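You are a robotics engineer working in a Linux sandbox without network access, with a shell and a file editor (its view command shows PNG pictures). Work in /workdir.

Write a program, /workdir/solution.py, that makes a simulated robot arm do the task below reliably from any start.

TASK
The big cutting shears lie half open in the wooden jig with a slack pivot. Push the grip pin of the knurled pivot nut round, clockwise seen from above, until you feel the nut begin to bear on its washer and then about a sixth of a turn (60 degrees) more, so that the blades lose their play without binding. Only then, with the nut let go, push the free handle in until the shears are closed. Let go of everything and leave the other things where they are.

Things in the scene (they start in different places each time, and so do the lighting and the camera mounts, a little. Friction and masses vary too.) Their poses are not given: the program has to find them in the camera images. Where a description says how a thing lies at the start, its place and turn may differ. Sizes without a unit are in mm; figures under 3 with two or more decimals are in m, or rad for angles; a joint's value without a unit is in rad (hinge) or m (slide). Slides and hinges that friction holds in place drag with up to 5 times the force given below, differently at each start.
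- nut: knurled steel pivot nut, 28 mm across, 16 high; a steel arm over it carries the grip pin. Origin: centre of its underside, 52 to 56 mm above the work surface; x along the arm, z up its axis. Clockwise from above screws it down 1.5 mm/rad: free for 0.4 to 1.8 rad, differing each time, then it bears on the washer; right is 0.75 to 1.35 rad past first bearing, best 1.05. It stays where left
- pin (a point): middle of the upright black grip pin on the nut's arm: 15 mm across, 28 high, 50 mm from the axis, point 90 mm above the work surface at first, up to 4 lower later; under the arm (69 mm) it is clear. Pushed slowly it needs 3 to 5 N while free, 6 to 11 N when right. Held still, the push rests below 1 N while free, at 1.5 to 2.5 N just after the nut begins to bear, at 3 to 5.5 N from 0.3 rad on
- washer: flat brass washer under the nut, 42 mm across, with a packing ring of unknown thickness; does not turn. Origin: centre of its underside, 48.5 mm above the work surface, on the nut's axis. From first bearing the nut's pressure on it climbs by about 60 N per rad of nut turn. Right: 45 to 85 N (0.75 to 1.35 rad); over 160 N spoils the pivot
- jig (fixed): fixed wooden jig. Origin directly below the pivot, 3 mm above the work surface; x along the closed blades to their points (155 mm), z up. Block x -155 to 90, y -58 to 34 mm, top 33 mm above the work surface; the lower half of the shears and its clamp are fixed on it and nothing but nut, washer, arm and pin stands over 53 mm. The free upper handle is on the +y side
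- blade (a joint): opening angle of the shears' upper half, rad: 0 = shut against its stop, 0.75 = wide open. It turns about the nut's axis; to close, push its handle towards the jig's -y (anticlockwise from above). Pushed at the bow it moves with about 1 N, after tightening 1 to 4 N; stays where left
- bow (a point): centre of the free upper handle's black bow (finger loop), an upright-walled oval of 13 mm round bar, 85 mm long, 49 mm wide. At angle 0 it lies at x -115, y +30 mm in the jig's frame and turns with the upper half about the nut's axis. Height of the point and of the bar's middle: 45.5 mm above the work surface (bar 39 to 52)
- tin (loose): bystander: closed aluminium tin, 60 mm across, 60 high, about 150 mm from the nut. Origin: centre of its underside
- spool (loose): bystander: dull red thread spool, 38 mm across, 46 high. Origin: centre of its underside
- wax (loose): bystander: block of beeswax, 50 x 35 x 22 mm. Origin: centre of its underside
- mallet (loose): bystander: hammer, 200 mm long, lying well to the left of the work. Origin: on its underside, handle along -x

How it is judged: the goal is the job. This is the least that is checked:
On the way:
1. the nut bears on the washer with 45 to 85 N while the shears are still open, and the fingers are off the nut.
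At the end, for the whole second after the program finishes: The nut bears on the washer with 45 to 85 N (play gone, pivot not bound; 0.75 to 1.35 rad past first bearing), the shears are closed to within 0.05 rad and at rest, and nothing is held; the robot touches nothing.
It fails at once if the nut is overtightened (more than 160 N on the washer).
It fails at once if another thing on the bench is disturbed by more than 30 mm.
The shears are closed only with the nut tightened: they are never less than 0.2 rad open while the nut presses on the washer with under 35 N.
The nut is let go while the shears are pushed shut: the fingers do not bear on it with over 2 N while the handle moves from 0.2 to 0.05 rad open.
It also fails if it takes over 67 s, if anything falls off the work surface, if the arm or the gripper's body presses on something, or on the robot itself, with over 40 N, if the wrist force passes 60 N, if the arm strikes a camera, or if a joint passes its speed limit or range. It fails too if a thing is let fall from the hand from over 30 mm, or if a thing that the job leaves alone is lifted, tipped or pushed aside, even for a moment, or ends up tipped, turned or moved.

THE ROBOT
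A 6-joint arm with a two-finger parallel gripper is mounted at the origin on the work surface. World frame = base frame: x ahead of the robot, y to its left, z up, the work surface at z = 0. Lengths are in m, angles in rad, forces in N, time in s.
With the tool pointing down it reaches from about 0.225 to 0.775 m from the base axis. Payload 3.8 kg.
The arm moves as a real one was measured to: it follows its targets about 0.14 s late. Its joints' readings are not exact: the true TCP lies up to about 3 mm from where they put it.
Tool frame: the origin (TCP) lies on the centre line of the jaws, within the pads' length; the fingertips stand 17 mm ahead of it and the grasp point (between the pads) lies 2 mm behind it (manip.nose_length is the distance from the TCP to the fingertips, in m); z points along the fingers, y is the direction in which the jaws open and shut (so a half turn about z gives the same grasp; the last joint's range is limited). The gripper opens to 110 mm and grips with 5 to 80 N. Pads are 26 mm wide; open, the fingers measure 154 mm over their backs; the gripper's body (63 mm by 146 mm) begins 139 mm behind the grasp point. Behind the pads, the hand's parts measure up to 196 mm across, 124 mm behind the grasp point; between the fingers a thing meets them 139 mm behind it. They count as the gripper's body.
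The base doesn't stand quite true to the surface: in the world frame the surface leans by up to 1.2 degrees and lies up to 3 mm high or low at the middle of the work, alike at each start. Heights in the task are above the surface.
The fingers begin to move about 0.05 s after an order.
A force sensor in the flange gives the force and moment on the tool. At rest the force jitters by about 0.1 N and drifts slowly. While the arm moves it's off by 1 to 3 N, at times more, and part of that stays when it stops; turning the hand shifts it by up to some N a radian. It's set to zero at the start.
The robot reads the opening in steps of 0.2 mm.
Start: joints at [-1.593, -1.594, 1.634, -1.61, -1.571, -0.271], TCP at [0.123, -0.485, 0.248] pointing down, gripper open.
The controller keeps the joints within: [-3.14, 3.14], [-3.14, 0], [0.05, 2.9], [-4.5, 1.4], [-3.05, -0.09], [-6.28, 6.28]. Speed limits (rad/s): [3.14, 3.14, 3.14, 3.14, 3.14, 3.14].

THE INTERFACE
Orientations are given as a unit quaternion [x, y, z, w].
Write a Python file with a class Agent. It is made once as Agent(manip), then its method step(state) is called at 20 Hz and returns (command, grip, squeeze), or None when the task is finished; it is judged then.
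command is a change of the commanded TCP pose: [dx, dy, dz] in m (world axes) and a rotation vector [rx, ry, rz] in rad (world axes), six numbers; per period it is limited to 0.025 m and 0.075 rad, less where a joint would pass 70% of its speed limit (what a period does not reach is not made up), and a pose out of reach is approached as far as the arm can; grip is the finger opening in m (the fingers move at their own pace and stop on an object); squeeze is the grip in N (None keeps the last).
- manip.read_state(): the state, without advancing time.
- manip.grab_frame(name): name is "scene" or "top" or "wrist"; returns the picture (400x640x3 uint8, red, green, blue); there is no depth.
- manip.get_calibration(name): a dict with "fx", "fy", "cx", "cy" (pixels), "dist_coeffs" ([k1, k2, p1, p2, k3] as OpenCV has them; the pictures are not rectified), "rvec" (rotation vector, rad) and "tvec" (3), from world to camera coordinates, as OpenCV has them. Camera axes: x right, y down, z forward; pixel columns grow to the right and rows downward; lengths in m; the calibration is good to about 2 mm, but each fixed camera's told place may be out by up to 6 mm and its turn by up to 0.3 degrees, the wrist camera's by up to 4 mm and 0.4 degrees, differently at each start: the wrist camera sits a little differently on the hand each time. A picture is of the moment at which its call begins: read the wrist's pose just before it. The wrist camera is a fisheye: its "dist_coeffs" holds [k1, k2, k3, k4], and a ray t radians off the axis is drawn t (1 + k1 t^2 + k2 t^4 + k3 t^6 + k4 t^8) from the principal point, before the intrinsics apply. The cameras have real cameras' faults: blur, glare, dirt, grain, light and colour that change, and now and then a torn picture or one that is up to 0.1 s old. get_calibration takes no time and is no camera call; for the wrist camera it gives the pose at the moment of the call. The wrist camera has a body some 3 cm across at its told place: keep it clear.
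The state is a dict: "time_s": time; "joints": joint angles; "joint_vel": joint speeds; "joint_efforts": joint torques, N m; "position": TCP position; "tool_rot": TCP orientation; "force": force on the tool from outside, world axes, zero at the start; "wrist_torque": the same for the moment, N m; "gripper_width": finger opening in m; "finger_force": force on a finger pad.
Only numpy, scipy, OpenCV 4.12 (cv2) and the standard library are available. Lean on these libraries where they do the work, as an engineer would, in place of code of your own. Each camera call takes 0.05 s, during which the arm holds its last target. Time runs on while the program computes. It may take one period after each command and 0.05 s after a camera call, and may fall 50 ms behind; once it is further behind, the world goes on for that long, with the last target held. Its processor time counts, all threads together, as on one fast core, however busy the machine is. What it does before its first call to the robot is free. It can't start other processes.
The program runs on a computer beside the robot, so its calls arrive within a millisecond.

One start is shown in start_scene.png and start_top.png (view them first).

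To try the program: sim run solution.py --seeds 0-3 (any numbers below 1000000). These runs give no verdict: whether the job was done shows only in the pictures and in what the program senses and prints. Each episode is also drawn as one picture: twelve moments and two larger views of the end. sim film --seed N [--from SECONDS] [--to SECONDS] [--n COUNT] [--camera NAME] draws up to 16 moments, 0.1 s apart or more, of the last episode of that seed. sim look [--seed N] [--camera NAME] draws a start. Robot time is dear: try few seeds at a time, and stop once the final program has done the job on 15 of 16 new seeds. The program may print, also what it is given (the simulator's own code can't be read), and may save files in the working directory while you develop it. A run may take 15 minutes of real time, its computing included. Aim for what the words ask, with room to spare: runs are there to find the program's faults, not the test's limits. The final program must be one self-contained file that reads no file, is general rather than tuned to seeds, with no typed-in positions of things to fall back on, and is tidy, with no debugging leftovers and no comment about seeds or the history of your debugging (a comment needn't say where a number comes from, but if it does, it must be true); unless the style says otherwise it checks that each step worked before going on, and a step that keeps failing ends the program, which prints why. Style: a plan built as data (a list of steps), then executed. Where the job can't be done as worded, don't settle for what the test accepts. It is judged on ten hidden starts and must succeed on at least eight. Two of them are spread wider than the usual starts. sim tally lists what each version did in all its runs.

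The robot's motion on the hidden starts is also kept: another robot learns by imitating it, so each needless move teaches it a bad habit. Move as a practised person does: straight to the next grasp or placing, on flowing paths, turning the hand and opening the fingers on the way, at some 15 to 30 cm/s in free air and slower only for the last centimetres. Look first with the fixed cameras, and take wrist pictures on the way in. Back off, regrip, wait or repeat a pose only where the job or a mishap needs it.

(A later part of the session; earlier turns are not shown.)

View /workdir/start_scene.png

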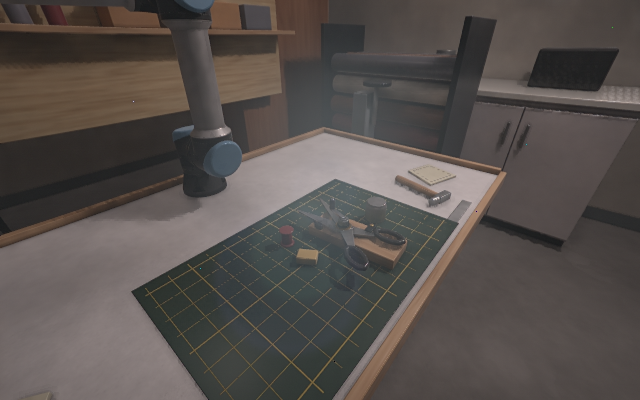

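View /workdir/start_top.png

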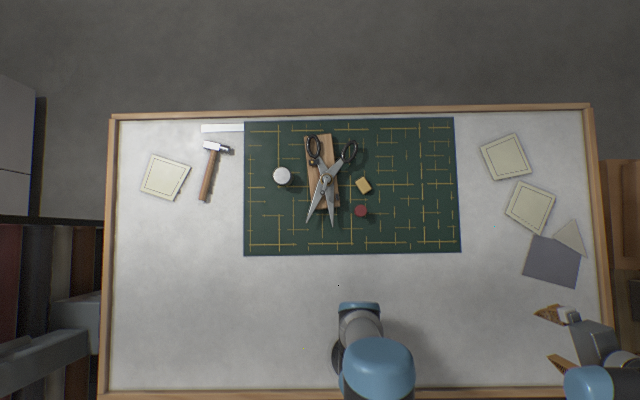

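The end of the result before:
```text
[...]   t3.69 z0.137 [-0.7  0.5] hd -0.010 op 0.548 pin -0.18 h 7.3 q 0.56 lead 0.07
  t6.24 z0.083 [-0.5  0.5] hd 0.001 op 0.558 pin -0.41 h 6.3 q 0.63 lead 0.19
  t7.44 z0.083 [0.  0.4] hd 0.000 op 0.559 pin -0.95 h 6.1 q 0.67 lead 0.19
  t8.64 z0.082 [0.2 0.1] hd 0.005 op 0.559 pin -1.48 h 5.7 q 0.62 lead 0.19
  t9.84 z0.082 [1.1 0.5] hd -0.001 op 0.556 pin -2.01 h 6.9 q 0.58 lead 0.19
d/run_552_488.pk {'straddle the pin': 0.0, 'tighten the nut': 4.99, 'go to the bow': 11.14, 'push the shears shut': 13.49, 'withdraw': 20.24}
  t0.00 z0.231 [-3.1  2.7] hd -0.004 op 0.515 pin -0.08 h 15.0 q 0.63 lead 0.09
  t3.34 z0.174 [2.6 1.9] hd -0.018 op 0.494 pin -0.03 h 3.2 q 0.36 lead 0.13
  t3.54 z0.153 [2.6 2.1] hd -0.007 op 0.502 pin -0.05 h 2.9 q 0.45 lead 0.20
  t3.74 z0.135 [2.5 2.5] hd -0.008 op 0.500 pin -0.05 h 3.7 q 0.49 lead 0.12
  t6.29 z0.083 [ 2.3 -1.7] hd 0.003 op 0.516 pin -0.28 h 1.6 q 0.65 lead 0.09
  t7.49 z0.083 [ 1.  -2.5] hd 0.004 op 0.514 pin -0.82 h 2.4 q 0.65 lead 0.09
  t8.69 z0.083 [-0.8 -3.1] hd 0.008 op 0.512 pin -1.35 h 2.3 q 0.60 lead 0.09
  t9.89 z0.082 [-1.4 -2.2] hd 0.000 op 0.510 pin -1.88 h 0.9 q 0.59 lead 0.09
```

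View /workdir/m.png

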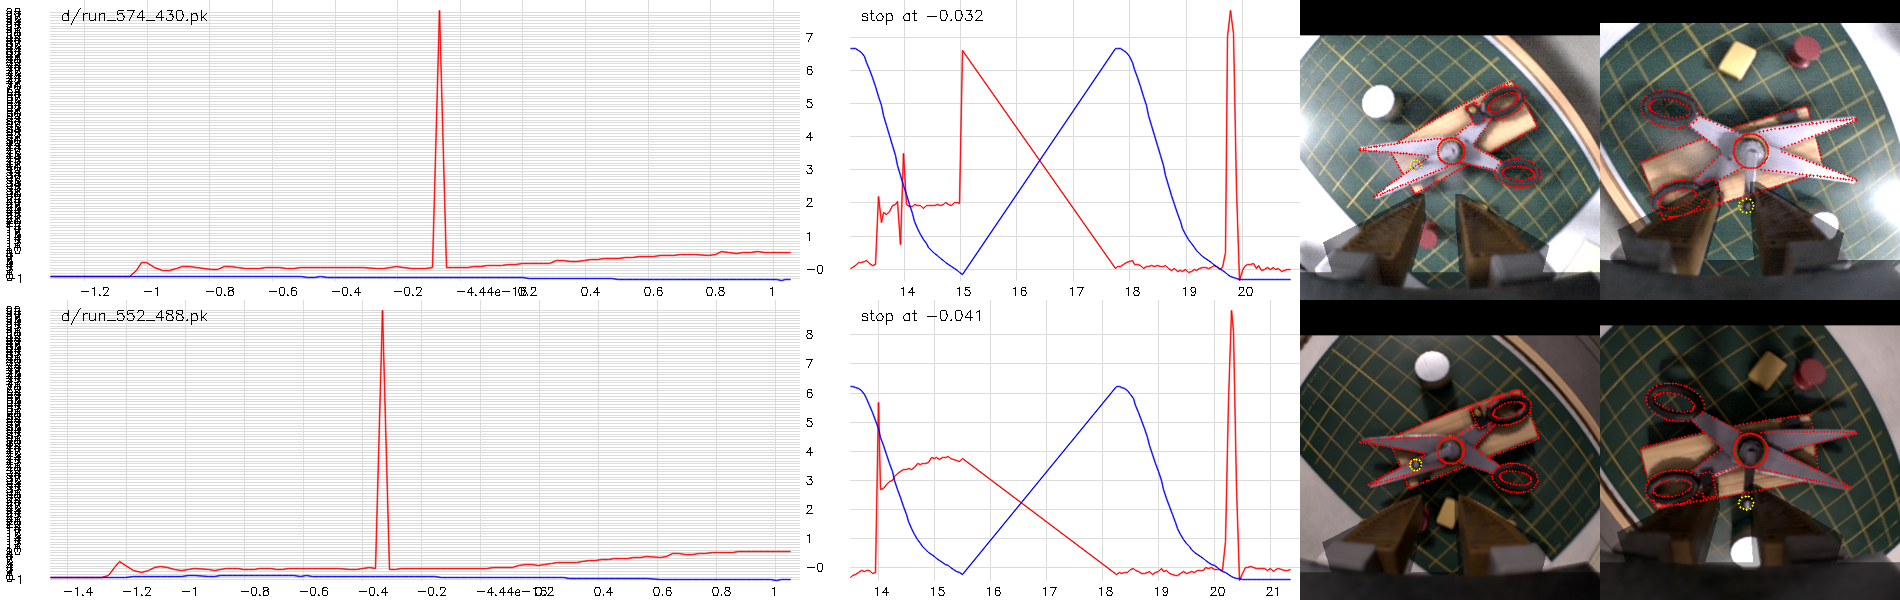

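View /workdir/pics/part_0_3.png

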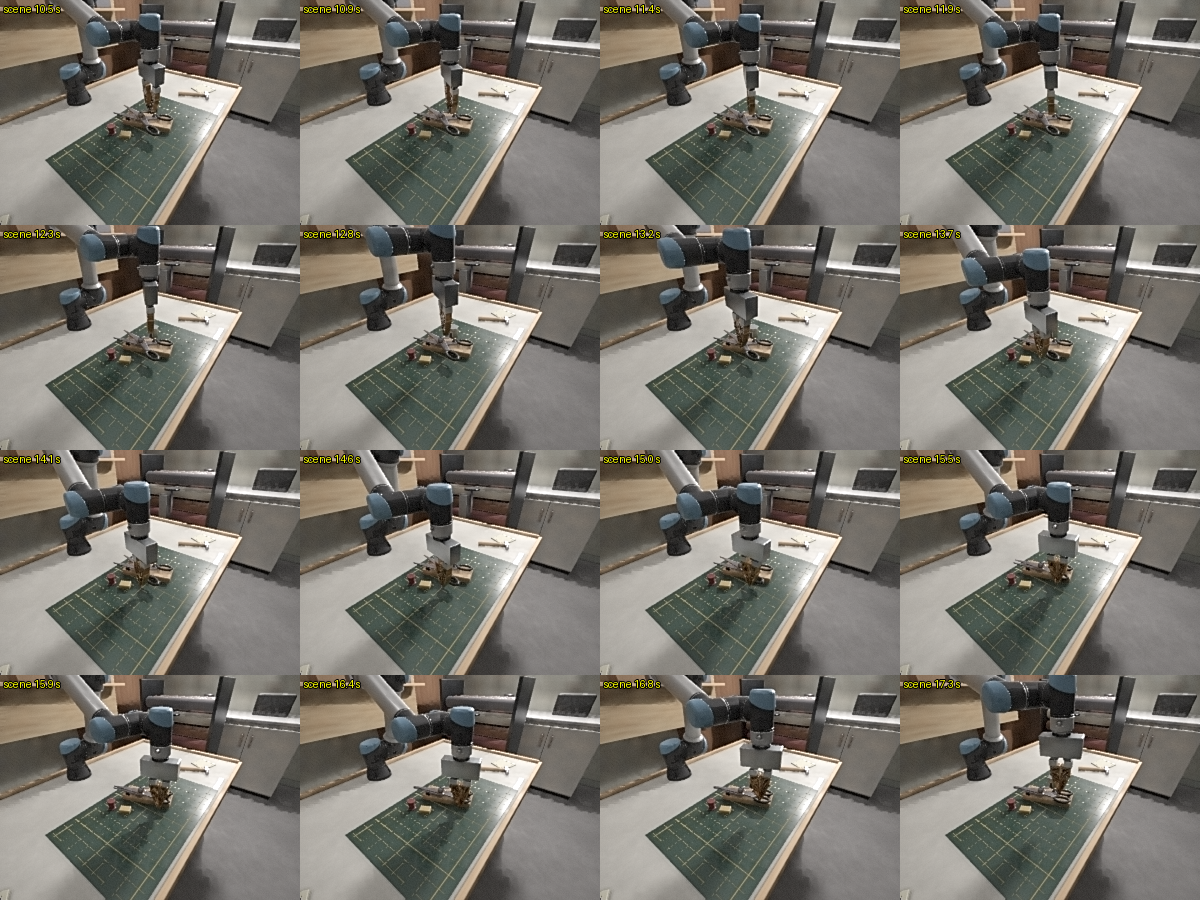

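```bash
cd /workdir; cat > fault.py <<'E'
_B2=Agent
class Agent(_B2):
    n=0
    def tighten(s):
        g=super().tighten()
        while True:
            if len(s.feel)>=35 and s.n==0: s.n=1; return 'injected'
            try: c=next(g)
            except StopIteration as e: return e.value
            yield c
E
cat solution.py devtail.py fault.py > dev.py; sim run dev.py --seeds 5; sed -n 1,75p solution.py; sed -n '/^class Step/,$p' solution.py
```

```text
seed 5: ran (20.27 s, 0.22 s of it while the program computed)
  peaks (forces smoothed over 0.04 s; joint_speed as a share of its limit): {'wrist_N': 14.35, 'joint_speed': 0.21}
  printed:
    tighten the nut: injected
    Done. The nut bore after 1.19 rad and was turned 1.02 rad more, the push rising from 3.0 to 9.7 N. The shears are at their stop.
    tag 552_487
seed 5 drawn, picture: /workdir/pics/film_15_5.png
1 run
"""Tighten the pivot nut of the shears by feel, then push the shears shut."""
from collections import deque
from dataclasses import dataclass, replace
from typing import Callable

import cv2
import numpy as np
from scipy.interpolate import BSpline
from scipy.optimize import least_squares
from scipy.spatial.transform import Rotation

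cv2.setNumThreads(1)

# The shears and their jig, in the jig's frame (m, rad).
PIN_ORBIT = 0.050
PIN_RADIUS = 0.0075
PIN_TOP = 0.104
ARM_TOP = 0.076
BOW_CENTRE = np.array([-0.115, 0.030])
BOW_HALF = np.array([0.0425, 0.0245])
BOW_BAR = 0.013
WIDE_OPEN = 0.75
LEAST_FREE_TURN = 0.4
MOST_FREE_TURN = 1.8
TIGHTEN_BY = 1.05

# The hand (m, N).
PAD_HALF_WIDTH = 0.013
FLANGE_TO_TIPS = 0.31
PIN_JAWS = 0.042
SHUT_JAWS = 0.002
SQUEEZE = 60

# Heights of the fingertips (m).
LOOK_TIPS = 0.18
CLEAR_TIPS = 0.125
PIN_TIPS = 0.083
BOW_TIPS = 0.036

# Motion (m, rad, s).
PERIOD = 0.05
CRUISE = 0.28
ACCELERATION = 0.6
TURN_RATE = 0.45
SHUT_RATE = 0.6
CREEP_RATE = 0.12
BOW_STANDOFF = 0.11
STOP_WINDOW = 0.08
LOOK_EVERY = 0.5
PIN_STANDOFF = 0.40
FLEX = 0.04         # turn lost as the hand gives under the growing push

# Feel (N, rad).
TOUCH_FORCE = 0.25
BUMP_FORCE = 9.0
STOP_FORCE = 5.0
JAM_FORCE = 35.0
KNEE_PROOF = 0.45   # turn over which the push must have climbed ...
KNEE_SLOPE = 2.0    # ... by at least this much per radian

# Sight.
TOP_QUALITY = 0.35
WRIST_QUALITY = 0.35
PIN_LEAD = 0.03
COLOURS = {"mat": (40, 62, 55), "wood": (165, 130, 95), "steel": (115, 120, 130),
           "black": (35, 32, 35), "brass": (130, 100, 55)}


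def turn(points, angle):
    """Plane vectors turned anticlockwise by an angle (or by one angle each)."""
    points = np.asarray(points, float)
    c, s = np.cos(angle), np.sin(angle)
    x, y = points[..., 0], points[..., 1]
    return np.stack([c * x - s * y, s * x + c * y], -1)

class Step:
    name: str
    action: Callable    # generator of commands; may return a complaint
    check: Callable     # returns a complaint, or None if the step worked
    redo_from: str      # the step to go back to after a complaint
    tries: int = 3


class Agent:
    def __init__(self, manip):
        self.eyes = Eyes()
        self.manip = manip
        self.pose = np.zeros(4)
        self.sense(manip.read_state())
        self.target = self.pose.copy()
        self.grip = self.state["gripper_width"]
        self.belief = None
        self.feel = []          # hand pose, pad force and friction along the pad while the pin is pushed
        self.knee = None        # hand pose at which the nut began to bear
        self.tightened = 0.0    # turn of the nut past that
        self.plan = [
            Step("find the shears", self.survey, self.check_found, "find the shears", tries=5),
            Step("straddle the pin", self.reach_pin, self.check_straddling, "straddle the pin"),
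            Step("tighten the nut", self.tighten, self.check_tight, "straddle the pin"),
            Step("go to the bow", self.reach_bow, self.check_beside_bow, "go to the bow"),
            Step("push the shears shut", self.shut, self.check_at_stop, "go to the bow"),
            Step("withdraw", self.withdraw, self.check_clear, "withdraw", tries=2),
        ]
        self.run = self.execute()

    def step(self, state):
        self.sense(state)
        return next(self.run, None)

    def execute(self):
        names = [step.name for step in self.plan]
        failures = dict.fromkeys(names, 0)
        index = 0
        while index < len(self.plan):
            step = self.plan[index]
            complaint = (yield from step.action()) or step.check()
            if not complaint:
                index += 1
                continue
            failures[step.name] += 1
            print(f"{step.name}: {complaint}")
            if failures[step.name] >= step.tries:
                print(f"Giving up: could not {step.name}.")
                yield from self.rise()
                return
            index = names.index(step.redo_from)
        pushes = [push for _, push, _ in self.feel]
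        print(f"Done. The nut bore after {-self.past_bearing(self.feel[0][0]):.2f} rad and was turned "
              f"{self.tightened:.2f} rad more, the push rising from {np.median(pushes[:15]):.1f} to "
              f"{np.median(pushes[-15:]):.1f} N. The shears are at their stop.")

    # Sensing and moving. A pose is (x, y, height of the fingertips, yaw), the tool pointing down.

    def sense(self, state):
        self.state = state
        self.tool = Rotation.from_quat(state["tool_rot"])
        x_axis = self.tool.apply([1, 0, 0])
        yaw = wrap(np.arctan2(x_axis[1], x_axis[0]), self.pose[3])
        self.pose = np.append(state["position"] - [0, 0, self.manip.nose_length], yaw)

    def pad_force(self):
        """Push on a single pad; the gripper reports the mean of the two."""
        return 2 * self.state["finger_force"]

    def edge_force(self):
        """Push against the fingers' leading edge, from the flange's moment, which is steadier than its force."""
        return -self.tool.inv().apply(self.state["wrist_torque"])[1] / FLANGE_TO_TIPS

    def command(self, pose):
        change = pose - self.target
        change /= max(1, np.linalg.norm(change[:3]) / 0.024, abs(change[3]) / 0.072)
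        self.target = self.target + change
        return np.array([*change[:3], 0, 0, change[3]]), self.grip, SQUEEZE

    def settle(self):
        """Let the arm, which runs late, catch up with its target."""
        for _ in range(3):
            yield self.command(self.target)

    def off_target(self):
        return np.linalg.norm((self.pose - self.target) * Course.METRIC) > 0.015

    def wrist_look(self, doubt, approaching=False):
        """Fit the shears in a wrist picture and, if the fit is good, add it to the belief."""
        calibration = self.manip.get_calibration("wrist")
        picture = Picture(self.manip.grab_frame("wrist"), calibration, fisheye=True)
        picture.hide_hand(self.state)
        guess = self.belief.shears
        if approaching:
            guess = self.eyes.find_shift(picture, guess)
        seen = self.eyes.fit(picture, guess, (0.009, 0.004), 0.002)
        if seen.quality < WRIST_QUALITY:
            return
        self.belief.add(seen, self.pose[3], doubt)
        if approaching:
            seen = self.eyes.find_pin(picture, seen)
            if seen.pin_lead > PIN_LEAD:
                self.belief.add_pin(seen.pin)

    def travel(self, course, bumped=lambda: False, on_the_way=lambda: None):
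        """Run along a course; returns True if it was cut short by a bump."""
        distance = speed = 0.0
        while distance < course.length:
            speed = min(speed + ACCELERATION * PERIOD, course.speed(distance + speed * PERIOD))
            distance += speed * PERIOD
            on_the_way()
            yield self.command(course.pose(distance))
            if bumped():
                return True
        return False

    def rise(self):
        if self.target[2] < CLEAR_TIPS - 0.001:
            yield from self.travel(Course([self.target, at_height(self.target, CLEAR_TIPS)], gentle_end=False))

    def bump_guard(self):
        """A test for the fingertips landing on something: a jump in the upward force."""
        recent = deque(maxlen=20)

        def bumped():
            recent.append(self.state["force"][2])
            return self.pose[2] < CLEAR_TIPS and recent[-1] - np.median(recent) > BUMP_FORCE
        return bumped

    # The steps and their checks.

    def survey(self):
        picture = Picture(self.manip.grab_frame("top"), self.manip.get_calibration("top"), fisheye=False)
        shears = self.eyes.search(picture)
        # Of the equal yaws, take the one that leaves the last joint room for the clockwise turn.
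        pin = wrap(shears.pin, self.pose[3] + 2.5)
        self.belief = Belief(replace(shears, pin=pin, heading=wrap(shears.heading, pin + 0.5), height=0.0))
        yield from ()

    def check_found(self):
        if self.belief.shears.quality < TOP_QUALITY:
            return "nothing in the top picture matches the shears well enough"

    def reach_pin(self):
        """Swoop down to the pin, steering by wrist pictures; go below its top only when they agree."""
        def goal():
            return pin_pose(self.belief.shears.pivot, self.belief.shears.pin + PIN_STANDOFF)

        yield from self.rise()
        self.grip = PIN_JAWS
        self.belief.pins.clear()
        start, end = self.target, goal()
        corners = [at_height(end, CLEAR_TIPS + 0.02), end]
        if start[2] > LOOK_TIPS:
            corners = [at_height((start + end) / 2, start[2]), at_height(end, LOOK_TIPS + 0.02)] + corners
        else:
            corners = [at_height(end, LOOK_TIPS)] + corners
        course = Course([start] + corners)
        gate = course.length - (PIN_TOP + 0.012 - PIN_TIPS)
        steer = Easing(np.zeros(4), 0.1)
        bumped = self.bump_guard()
        distance = speed = 0.0
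        looks, since_look = 0, 9
        while distance < course.length:
            error = np.linalg.norm((course.pose(distance) + goal() - end - self.target)[:2])
            sure = self.belief.pin_is_sure()
            wanted = course.speed(distance + speed * PERIOD)
            if distance < gate + 0.002 and not (sure and error < 0.006):
                wanted = min(wanted, np.sqrt(ACCELERATION * max(gate - distance, 0)))
            speed = min(speed + ACCELERATION * PERIOD, wanted)
            look = (course.length - distance < LOOK_TIPS - PIN_TIPS and since_look >= 2
                    and (looks < 3 or not sure))
            dt = PERIOD * (1 + 0.5 * look + 0.5 * (since_look == 0))
            distance += speed * dt
            yield self.command(course.pose(distance) + steer.follow(goal() - end, dt))
            since_look += 1
            if bumped():
                return "a finger landed on something"
            if look:
                self.wrist_look(0.001 + 0.015 * speed, approaching=True)
                looks, since_look = looks + 1, 0
                if looks >= 10 and not self.belief.pin_is_sure():
                    return "the wrist pictures do not agree on where the pin is"

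    def check_straddling(self):
        if self.off_target():
            return "the hand did not arrive"
        if self.pad_force() > TOUCH_FORCE:
            return "a pad rubs on the pin"

    def past_bearing(self, pose):
        pivot = self.belief.shears.pivot
        return pushed_bearing(self.knee, pivot) - pushed_bearing(pose, pivot)

    def feel_for_bearing(self):
        """Set the knee once the push has clearly climbed from its free level."""
        pivot = self.belief.shears.pivot
        poses, push, rub = (np.array(column) for column in zip(*self.feel))
        push = push - rub * pad_offset(poses, pivot) / PIN_ORBIT
        bearings = pushed_bearing(poses, pivot)
        turned = bearings[0] - bearings
        if turned[-1] > 0.6:
            knee, slope = find_knee(turned, push)
            if turned[-1] - knee > KNEE_PROOF and slope > KNEE_SLOPE:
                self.knee = poses[np.abs(turned - knee).argmin()]
        return turned[-1]

    def tighten(self):
        """Carry the hand round the pivot, its trailing pad pushing the pin, to the set angle past first bearing."""
        yaw = last_look = last_touch = self.target[3]
        first_touch = None
        centre = Easing(self.target[:2] - pin_pose(np.zeros(2), yaw)[:2], 0.25)
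        rate, looked = 0.0, False
        while True:
            left = np.inf if self.knee is None else TIGHTEN_BY + FLEX - self.past_bearing(self.target)
            if left < 0.003:
                break
            rate = min(rate + 2.0 * PERIOD, TURN_RATE, np.sqrt(2.0 * left))
            look = first_touch is not None and last_look - yaw > LOOK_EVERY and left > 0.25
            dt = PERIOD * (1 + 0.5 * look + 0.5 * looked)
            yaw -= min(rate * dt, left)
            yield self.command(pin_pose(centre.follow(self.belief.shears.pivot, dt), yaw))
            push = self.pad_force()
            if push > JAM_FORCE:
                return f"the pin does not give way to {push:.0f} N"
            if push > TOUCH_FORCE:
                last_touch = self.pose[3]
                first_touch = last_touch if first_touch is None else first_touch
                self.belief.move_pin(pushed_bearing(self.pose, self.belief.shears.pivot))
                if first_touch - last_touch > 0.06:
                    self.feel.append((self.pose, push, self.edge_force()))
                    if self.knee is None and self.feel_for_bearing() > MOST_FREE_TURN + 2 * KNEE_PROOF:
                        return "the nut never began to bear"
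            elif last_touch - self.pose[3] > (0.7 if first_touch is None else 0.2):
                return "the pad does not feel the pin"
            looked = look
            if look:
                last_look = yaw
                self.wrist_look(0.001)
        yield from self.settle()
        self.tightened = self.past_bearing(self.pose) - FLEX

    def check_tight(self):
        if abs(self.tightened - TIGHTEN_BY) > 0.12:
            return f"the nut is {self.tightened:.2f} rad past first bearing"

    def reach_bow(self):
        """Ease off, hop over the nut while the fingers shut, and come down outside the bow."""
        def shut_fingers():
            if self.pose[2] > PIN_TOP + 0.008:
                self.grip = SHUT_JAWS

        shears = self.belief.shears
        end = bow_pose(shears, shears.opening + BOW_STANDOFF)
        off = self.target.copy()
        if self.grip == PIN_JAWS:
            off[:2] += turn([0, 0.008], off[3])
        corners = [self.target, off + [0, 0, 0.004, 0], at_height(off, CLEAR_TIPS),
                   at_height(0.85 * off + 0.15 * end, CLEAR_TIPS + 0.015),
                   at_height(end, CLEAR_TIPS + 0.01), at_height(end, BOW_TIPS + 0.04), end]
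        if (yield from self.travel(Course(corners), self.bump_guard(), shut_fingers)):
            yield from self.rise()
            return "a finger landed on something"

    def check_beside_bow(self):
        if self.state["gripper_width"] > SHUT_JAWS + 0.004:
            return "the fingers did not shut on nothing"
        if self.off_target():
            return "the hand did not arrive"

    def hand_opening(self):
        """The opening at which the bow would touch the fingers."""
        return self.belief.shears.heading - np.pi / 2 - self.pose[3]

    def shut(self):
        """Sweep the bow round the pivot, slowly at the last, until the push jumps at the stop.

        A jump that comes before the stop is due has to be a firmer one to count.
        """
        shears = self.belief.shears
        opening, rate = shears.opening + BOW_STANDOFF, 0.0
        zero, drag = self.edge_force(), [0.0]
        while opening > -STOP_WINDOW - 0.03:
            rate = min(rate + 2.0 * PERIOD, SHUT_RATE, CREEP_RATE + 3.0 * max(opening - 0.04, 0))
            opening -= rate * PERIOD
            yield self.command(bow_pose(shears, opening))
            push = self.edge_force() - zero
            if push > JAM_FORCE:
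                return f"the handle does not give way to {push:.0f} N"
            if self.hand_opening() > STOP_WINDOW:
                drag.append(push)
            elif push > np.median(drag[-6:]) + STOP_FORCE * (1 if self.hand_opening() < 0.02 else 3):
                return None
        return "the handle met no stop"

    def check_at_stop(self):
        if abs(self.hand_opening()) > STOP_WINDOW:
            return "the handle stopped in the wrong place"

    def withdraw(self):
        off = self.target.copy()
        off[:2] -= turn([0.012, 0], off[3])
        corners = [self.target, off, at_height(off, BOW_TIPS + 0.03), at_height(off, CLEAR_TIPS)]
        yield from self.travel(Course(corners, gentle_end=False))
        yield from self.settle()

    def check_clear(self):
        if self.pose[2] < CLEAR_TIPS - 0.01:
            return "the hand is not clear of the work"
```

```bash
cd /workdir; sim run solution.py --seeds 100-107
```

```text
seed 100: ran (15.87 s, 0.22 s of it while the program computed)
  peaks (forces smoothed over 0.04 s; joint_speed as a share of its limit): {'wrist_N': 12.56, 'joint_speed': 0.22}
  printed:
    Done. The nut bore after 0.58 rad and was turned 1.03 rad more, the push rising from 3.0 to 7.0 N. The shears are at their stop.
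seed 101: ran (17.74 s, 0.19 s of it while the program computed)
  peaks (forces smoothed over 0.04 s; joint_speed as a share of its limit): {'wrist_N': 9.16, 'joint_speed': 0.19}
  printed:
    Done. The nut bore after 1.13 rad and was turned 1.03 rad more, the push rising from 3.0 to 6.7 N. The shears are at their stop.
seed 102: ran (15.94 s, 0.19 s of it while the program computed)
  peaks (forces smoothed over 0.04 s; joint_speed as a share of its limit): {'wrist_N': 12.18, 'joint_speed': 0.22}
  printed:
    Done. The nut bore after 0.58 rad and was turned 1.03 rad more, the push rising from 3.0 to 9.1 N. The shears are at their stop.
seed 103: ran (17.41 s, 0.21 s of it while the program computed)
  peaks (forces smoothed over 0.04 s; joint_speed as a share of its limit): {'wrist_N': 10.67, 'joint_speed': 0.26}
  printed:
    Done. The nut bore after 1.29 rad and was turned 1.01 rad more, the push rising from 3.0 to 9.5 N. The shears are at their stop.
seed 104: ran (16.98 s, 0.18 s of it while the program computed)
  peaks (forces smoothed over 0.04 s; joint_speed as a share of its limit): {'wrist_N': 10.24, 'joint_speed': 0.22}
  printed:
    Done. The nut bore after 0.98 rad and was turned 1.02 rad more, the push rising from 3.1 to 7.3 N. The shears are at their stop.
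seed 105: ran (16.18 s, 0.18 s of it while the program computed)
  peaks (forces smoothed over 0.04 s; joint_speed as a share of its limit): {'wrist_N': 12.1, 'joint_speed': 0.21}
  printed:
    Done. The nut bore after 0.74 rad and was turned 1.02 rad more, the push rising from 3.0 to 9.5 N. The shears are at their stop.
seed 106: ran (17.08 s, 0.18 s of it while the program computed)
  peaks (forces smoothed over 0.04 s; joint_speed as a share of its limit): {'wrist_N': 10.68, 'joint_speed': 0.34}
  printed:
    Done. The nut bore after 1.44 rad and was turned 1.02 rad more, the push rising from 3.0 to 6.9 N. The shears are at their stop.
seed 107: ran (16.74 s, 0.19 s of it while the program computed)
  peaks (forces smoothed over 0.04 s; joint_speed as a share of its limit): {'wrist_N': 11.36, 'joint_speed': 0.31}
  printed:
    Done. The nut bore after 1.10 rad and was turned 1.03 rad more, the push rising from 2.8 to 8.1 N. The shears are at their stop.
seed 100 drawn, picture: /workdir/pics/film_23_100.png
seed 101 drawn, picture: /workdir/pics/film_23_101.png
seed 102 drawn, picture: /workdir/pics/film_23_102.png
seed 103 drawn, picture: /workdir/pics/film_23_103.png
seed 104 drawn, picture: /workdir/pics/film_23_104.png
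seed 105 drawn, picture: /workdir/pics/film_23_105.png
seed 106 drawn, picture: /workdir/pics/film_23_106.png
seed 107 drawn, picture: /workdir/pics/film_23_107.png
8 run
```

```bash
cd /workdir; sim run solution.py --seeds 108-115; python3 -c "
import cv2,numpy as np,glob
o=[]
for s in range(100,116):
    im=cv2.imread(glob.glob(f'pics/film_*_{s}.png')[0]); t=cv2.resize(im[675+90:675+330,600+170:600+470],(450,360),interpolation=cv2.INTER_CUBIC);cv2.putText(t,str(s),(5,20),0,.7,(0,255,255),2);o.append(t)
cv2.imwrite('m.png',np.vstack([np.hstack(o[i:i+4]) for i in range(0,16,4)]))"; cp pics/film_*_109.png one.png
```

View /workdir/m.png

View /workdir/one.png

```text
seed 108: ran (17.87 s, 0.17 s of it while the program computed)
  peaks (forces smoothed over 0.04 s; joint_speed as a share of its limit): {'wrist_N': 14.02, 'joint_speed': 0.34}
  printed:
    Done. The nut bore after 1.37 rad and was turned 1.02 rad more, the push rising from 3.0 to 8.9 N. The shears are at their stop.
seed 109: ran (16.54 s, 0.24 s of it while the program computed)
  peaks (forces smoothed over 0.04 s; joint_speed as a share of its limit): {'wrist_N': 14.24, 'joint_speed': 0.22}
  printed:
    Done. The nut bore after 0.98 rad and was turned 1.02 rad more, the push rising from 3.0 to 9.3 N. The shears are at their stop.
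seed 110: ran (16.47 s, 0.22 s of it while the program computed)
  peaks (forces smoothed over 0.04 s; joint_speed as a share of its limit): {'wrist_N': 9.89, 'joint_speed': 0.2}
  printed:
    Done. The nut bore after 0.77 rad and was turned 1.03 rad more, the push rising from 3.0 to 7.1 N. The shears are at their stop.
seed 111: ran (17.69 s, 0.19 s of it while the program computed)
  peaks (forces smoothed over 0.04 s; joint_speed as a share of its limit): {'wrist_N': 11.95, 'joint_speed': 0.23}
  printed:
    Done. The nut bore after 0.89 rad and was turned 1.02 rad more, the push rising from 3.0 to 9.8 N. The shears are at their stop.
seed 112: ran (17.57 s, 0.17 s of it while the program computed)
  peaks (forces smoothed over 0.04 s; joint_speed as a share of its limit): {'wrist_N': 10.38, 'joint_speed': 0.31}
  printed:
    Done. The nut bore after 1.33 rad and was turned 1.02 rad more, the push rising from 3.1 to 8.6 N. The shears are at their stop.
seed 113: ran (15.32 s, 0.22 s of it while the program computed)
  peaks (forces smoothed over 0.04 s; joint_speed as a share of its limit): {'wrist_N': 11.36, 'joint_speed': 0.19}
  printed:
    Done. The nut bore after 0.54 rad and was turned 1.03 rad more, the push rising from 2.9 to 9.1 N. The shears are at their stop.
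seed 114: ran (16.71 s, 0.21 s of it while the program computed)
  peaks (forces smoothed over 0.04 s; joint_speed as a share of its limit): {'wrist_N': 11.74, 'joint_speed': 0.18}
  printed:
    Done. The nut bore after 1.10 rad and was turned 1.02 rad more, the push rising from 3.0 to 6.8 N. The shears are at their stop.
seed 115: ran (17.78 s, 0.18 s of it while the program computed)
  peaks (forces smoothed over 0.04 s; joint_speed as a share of its limit): {'wrist_N': 15.46, 'joint_speed': 0.29}
  printed:
    Done. The nut bore after 1.29 rad and was turned 1.01 rad more, the push rising from 2.9 to 9.7 N. The shears are at their stop.
seed 108 drawn, picture: /workdir/pics/film_31_108.png
seed 109 drawn, picture: /workdir/pics/film_31_109.png
seed 110 drawn, picture: /workdir/pics/film_31_110.png
seed 111 drawn, picture: /workdir/pics/film_31_111.png
seed 112 drawn, picture: /workdir/pics/film_31_112.png
seed 113 drawn, picture: /workdir/pics/film_31_113.png
seed 114 drawn, picture: /workdir/pics/film_31_114.png
seed 115 drawn, picture: /workdir/pics/film_31_115.png
8 run
```

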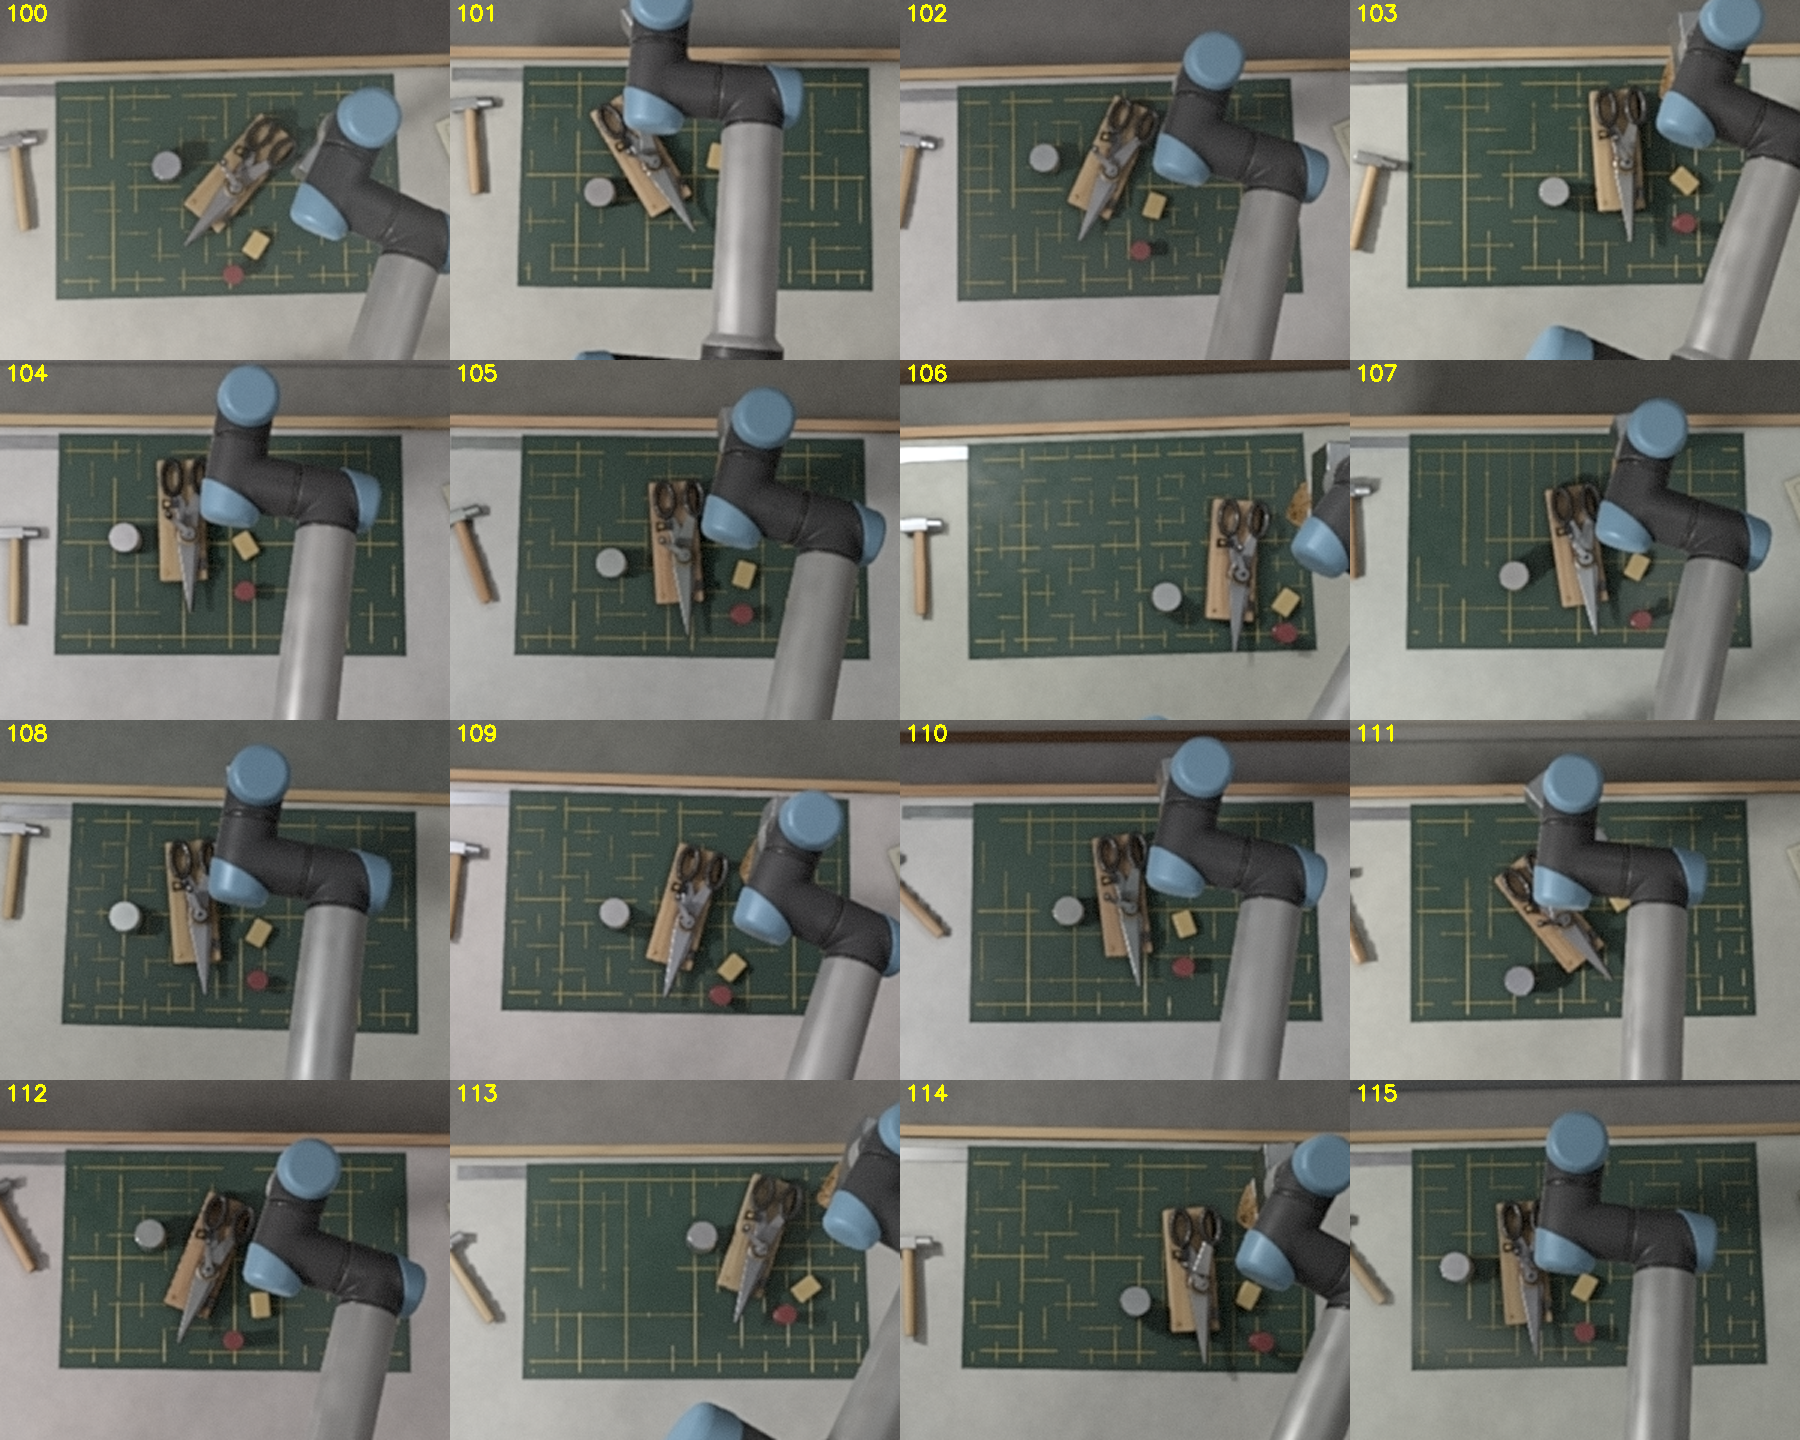

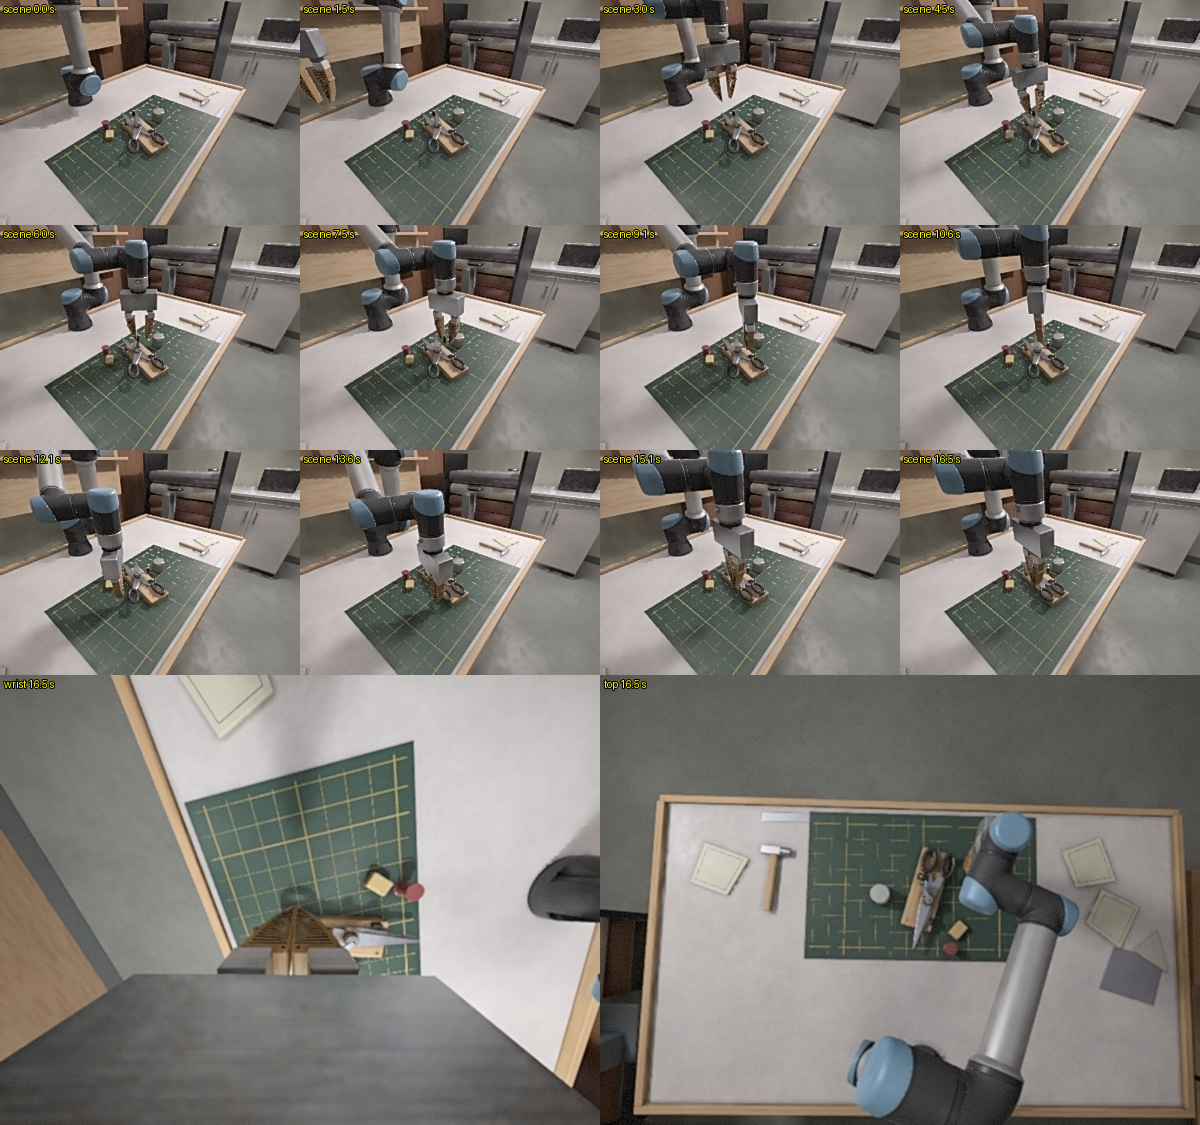

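```bash
cd /workdir; sim tally | tail -15; grep -nE "open\(|seed|dbg|pickle" solution.py; wc -l solution.py
```

```text
version 1, probe.py: 1 runs, on seeds 0; peak wrist force 0 N, highest fall 0 mm, largest shift of a thing to be left alone 0 mm
version 2, probe.py: 3 runs, on seeds 0-2; peak wrist force 0 N, highest fall 0 mm, largest shift of a thing to be left alone 0 mm
version 3, probe2.py: 1 runs, on seeds 1; peak wrist force 1 N, highest fall 0 mm, largest shift of a thing to be left alone 0 mm
version 4, probe3.py: 1 runs, on seeds 1; peak wrist force 9 N, highest fall 0 mm, largest shift of a thing to be left alone 0 mm
version 5, dev.py: 2 runs, on seeds 1-2; peak wrist force 12 N, highest fall 0 mm, largest shift of a thing to be left alone 0 mm
version 6, dev.py: 4 runs, on seeds 1-4; peak wrist force 15 N, highest fall 0 mm, largest shift of a thing to be left alone 0 mm
version 7, dev.py: 2 runs, on seeds 5-6; peak wrist force 16 N, highest fall 0 mm, largest shift of a thing to be left alone 0 mm
version 8, dev.py: 1 runs, on seeds 5; peak wrist force 14 N, highest fall 0 mm, largest shift of a thing to be left alone 0 mm
version 9, solution.py as it stands: 16 runs, on seeds 100-115; peak wrist force 16 N, highest fall 0 mm, largest shift of a thing to be left alone 0 mm
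748 solution.py
```

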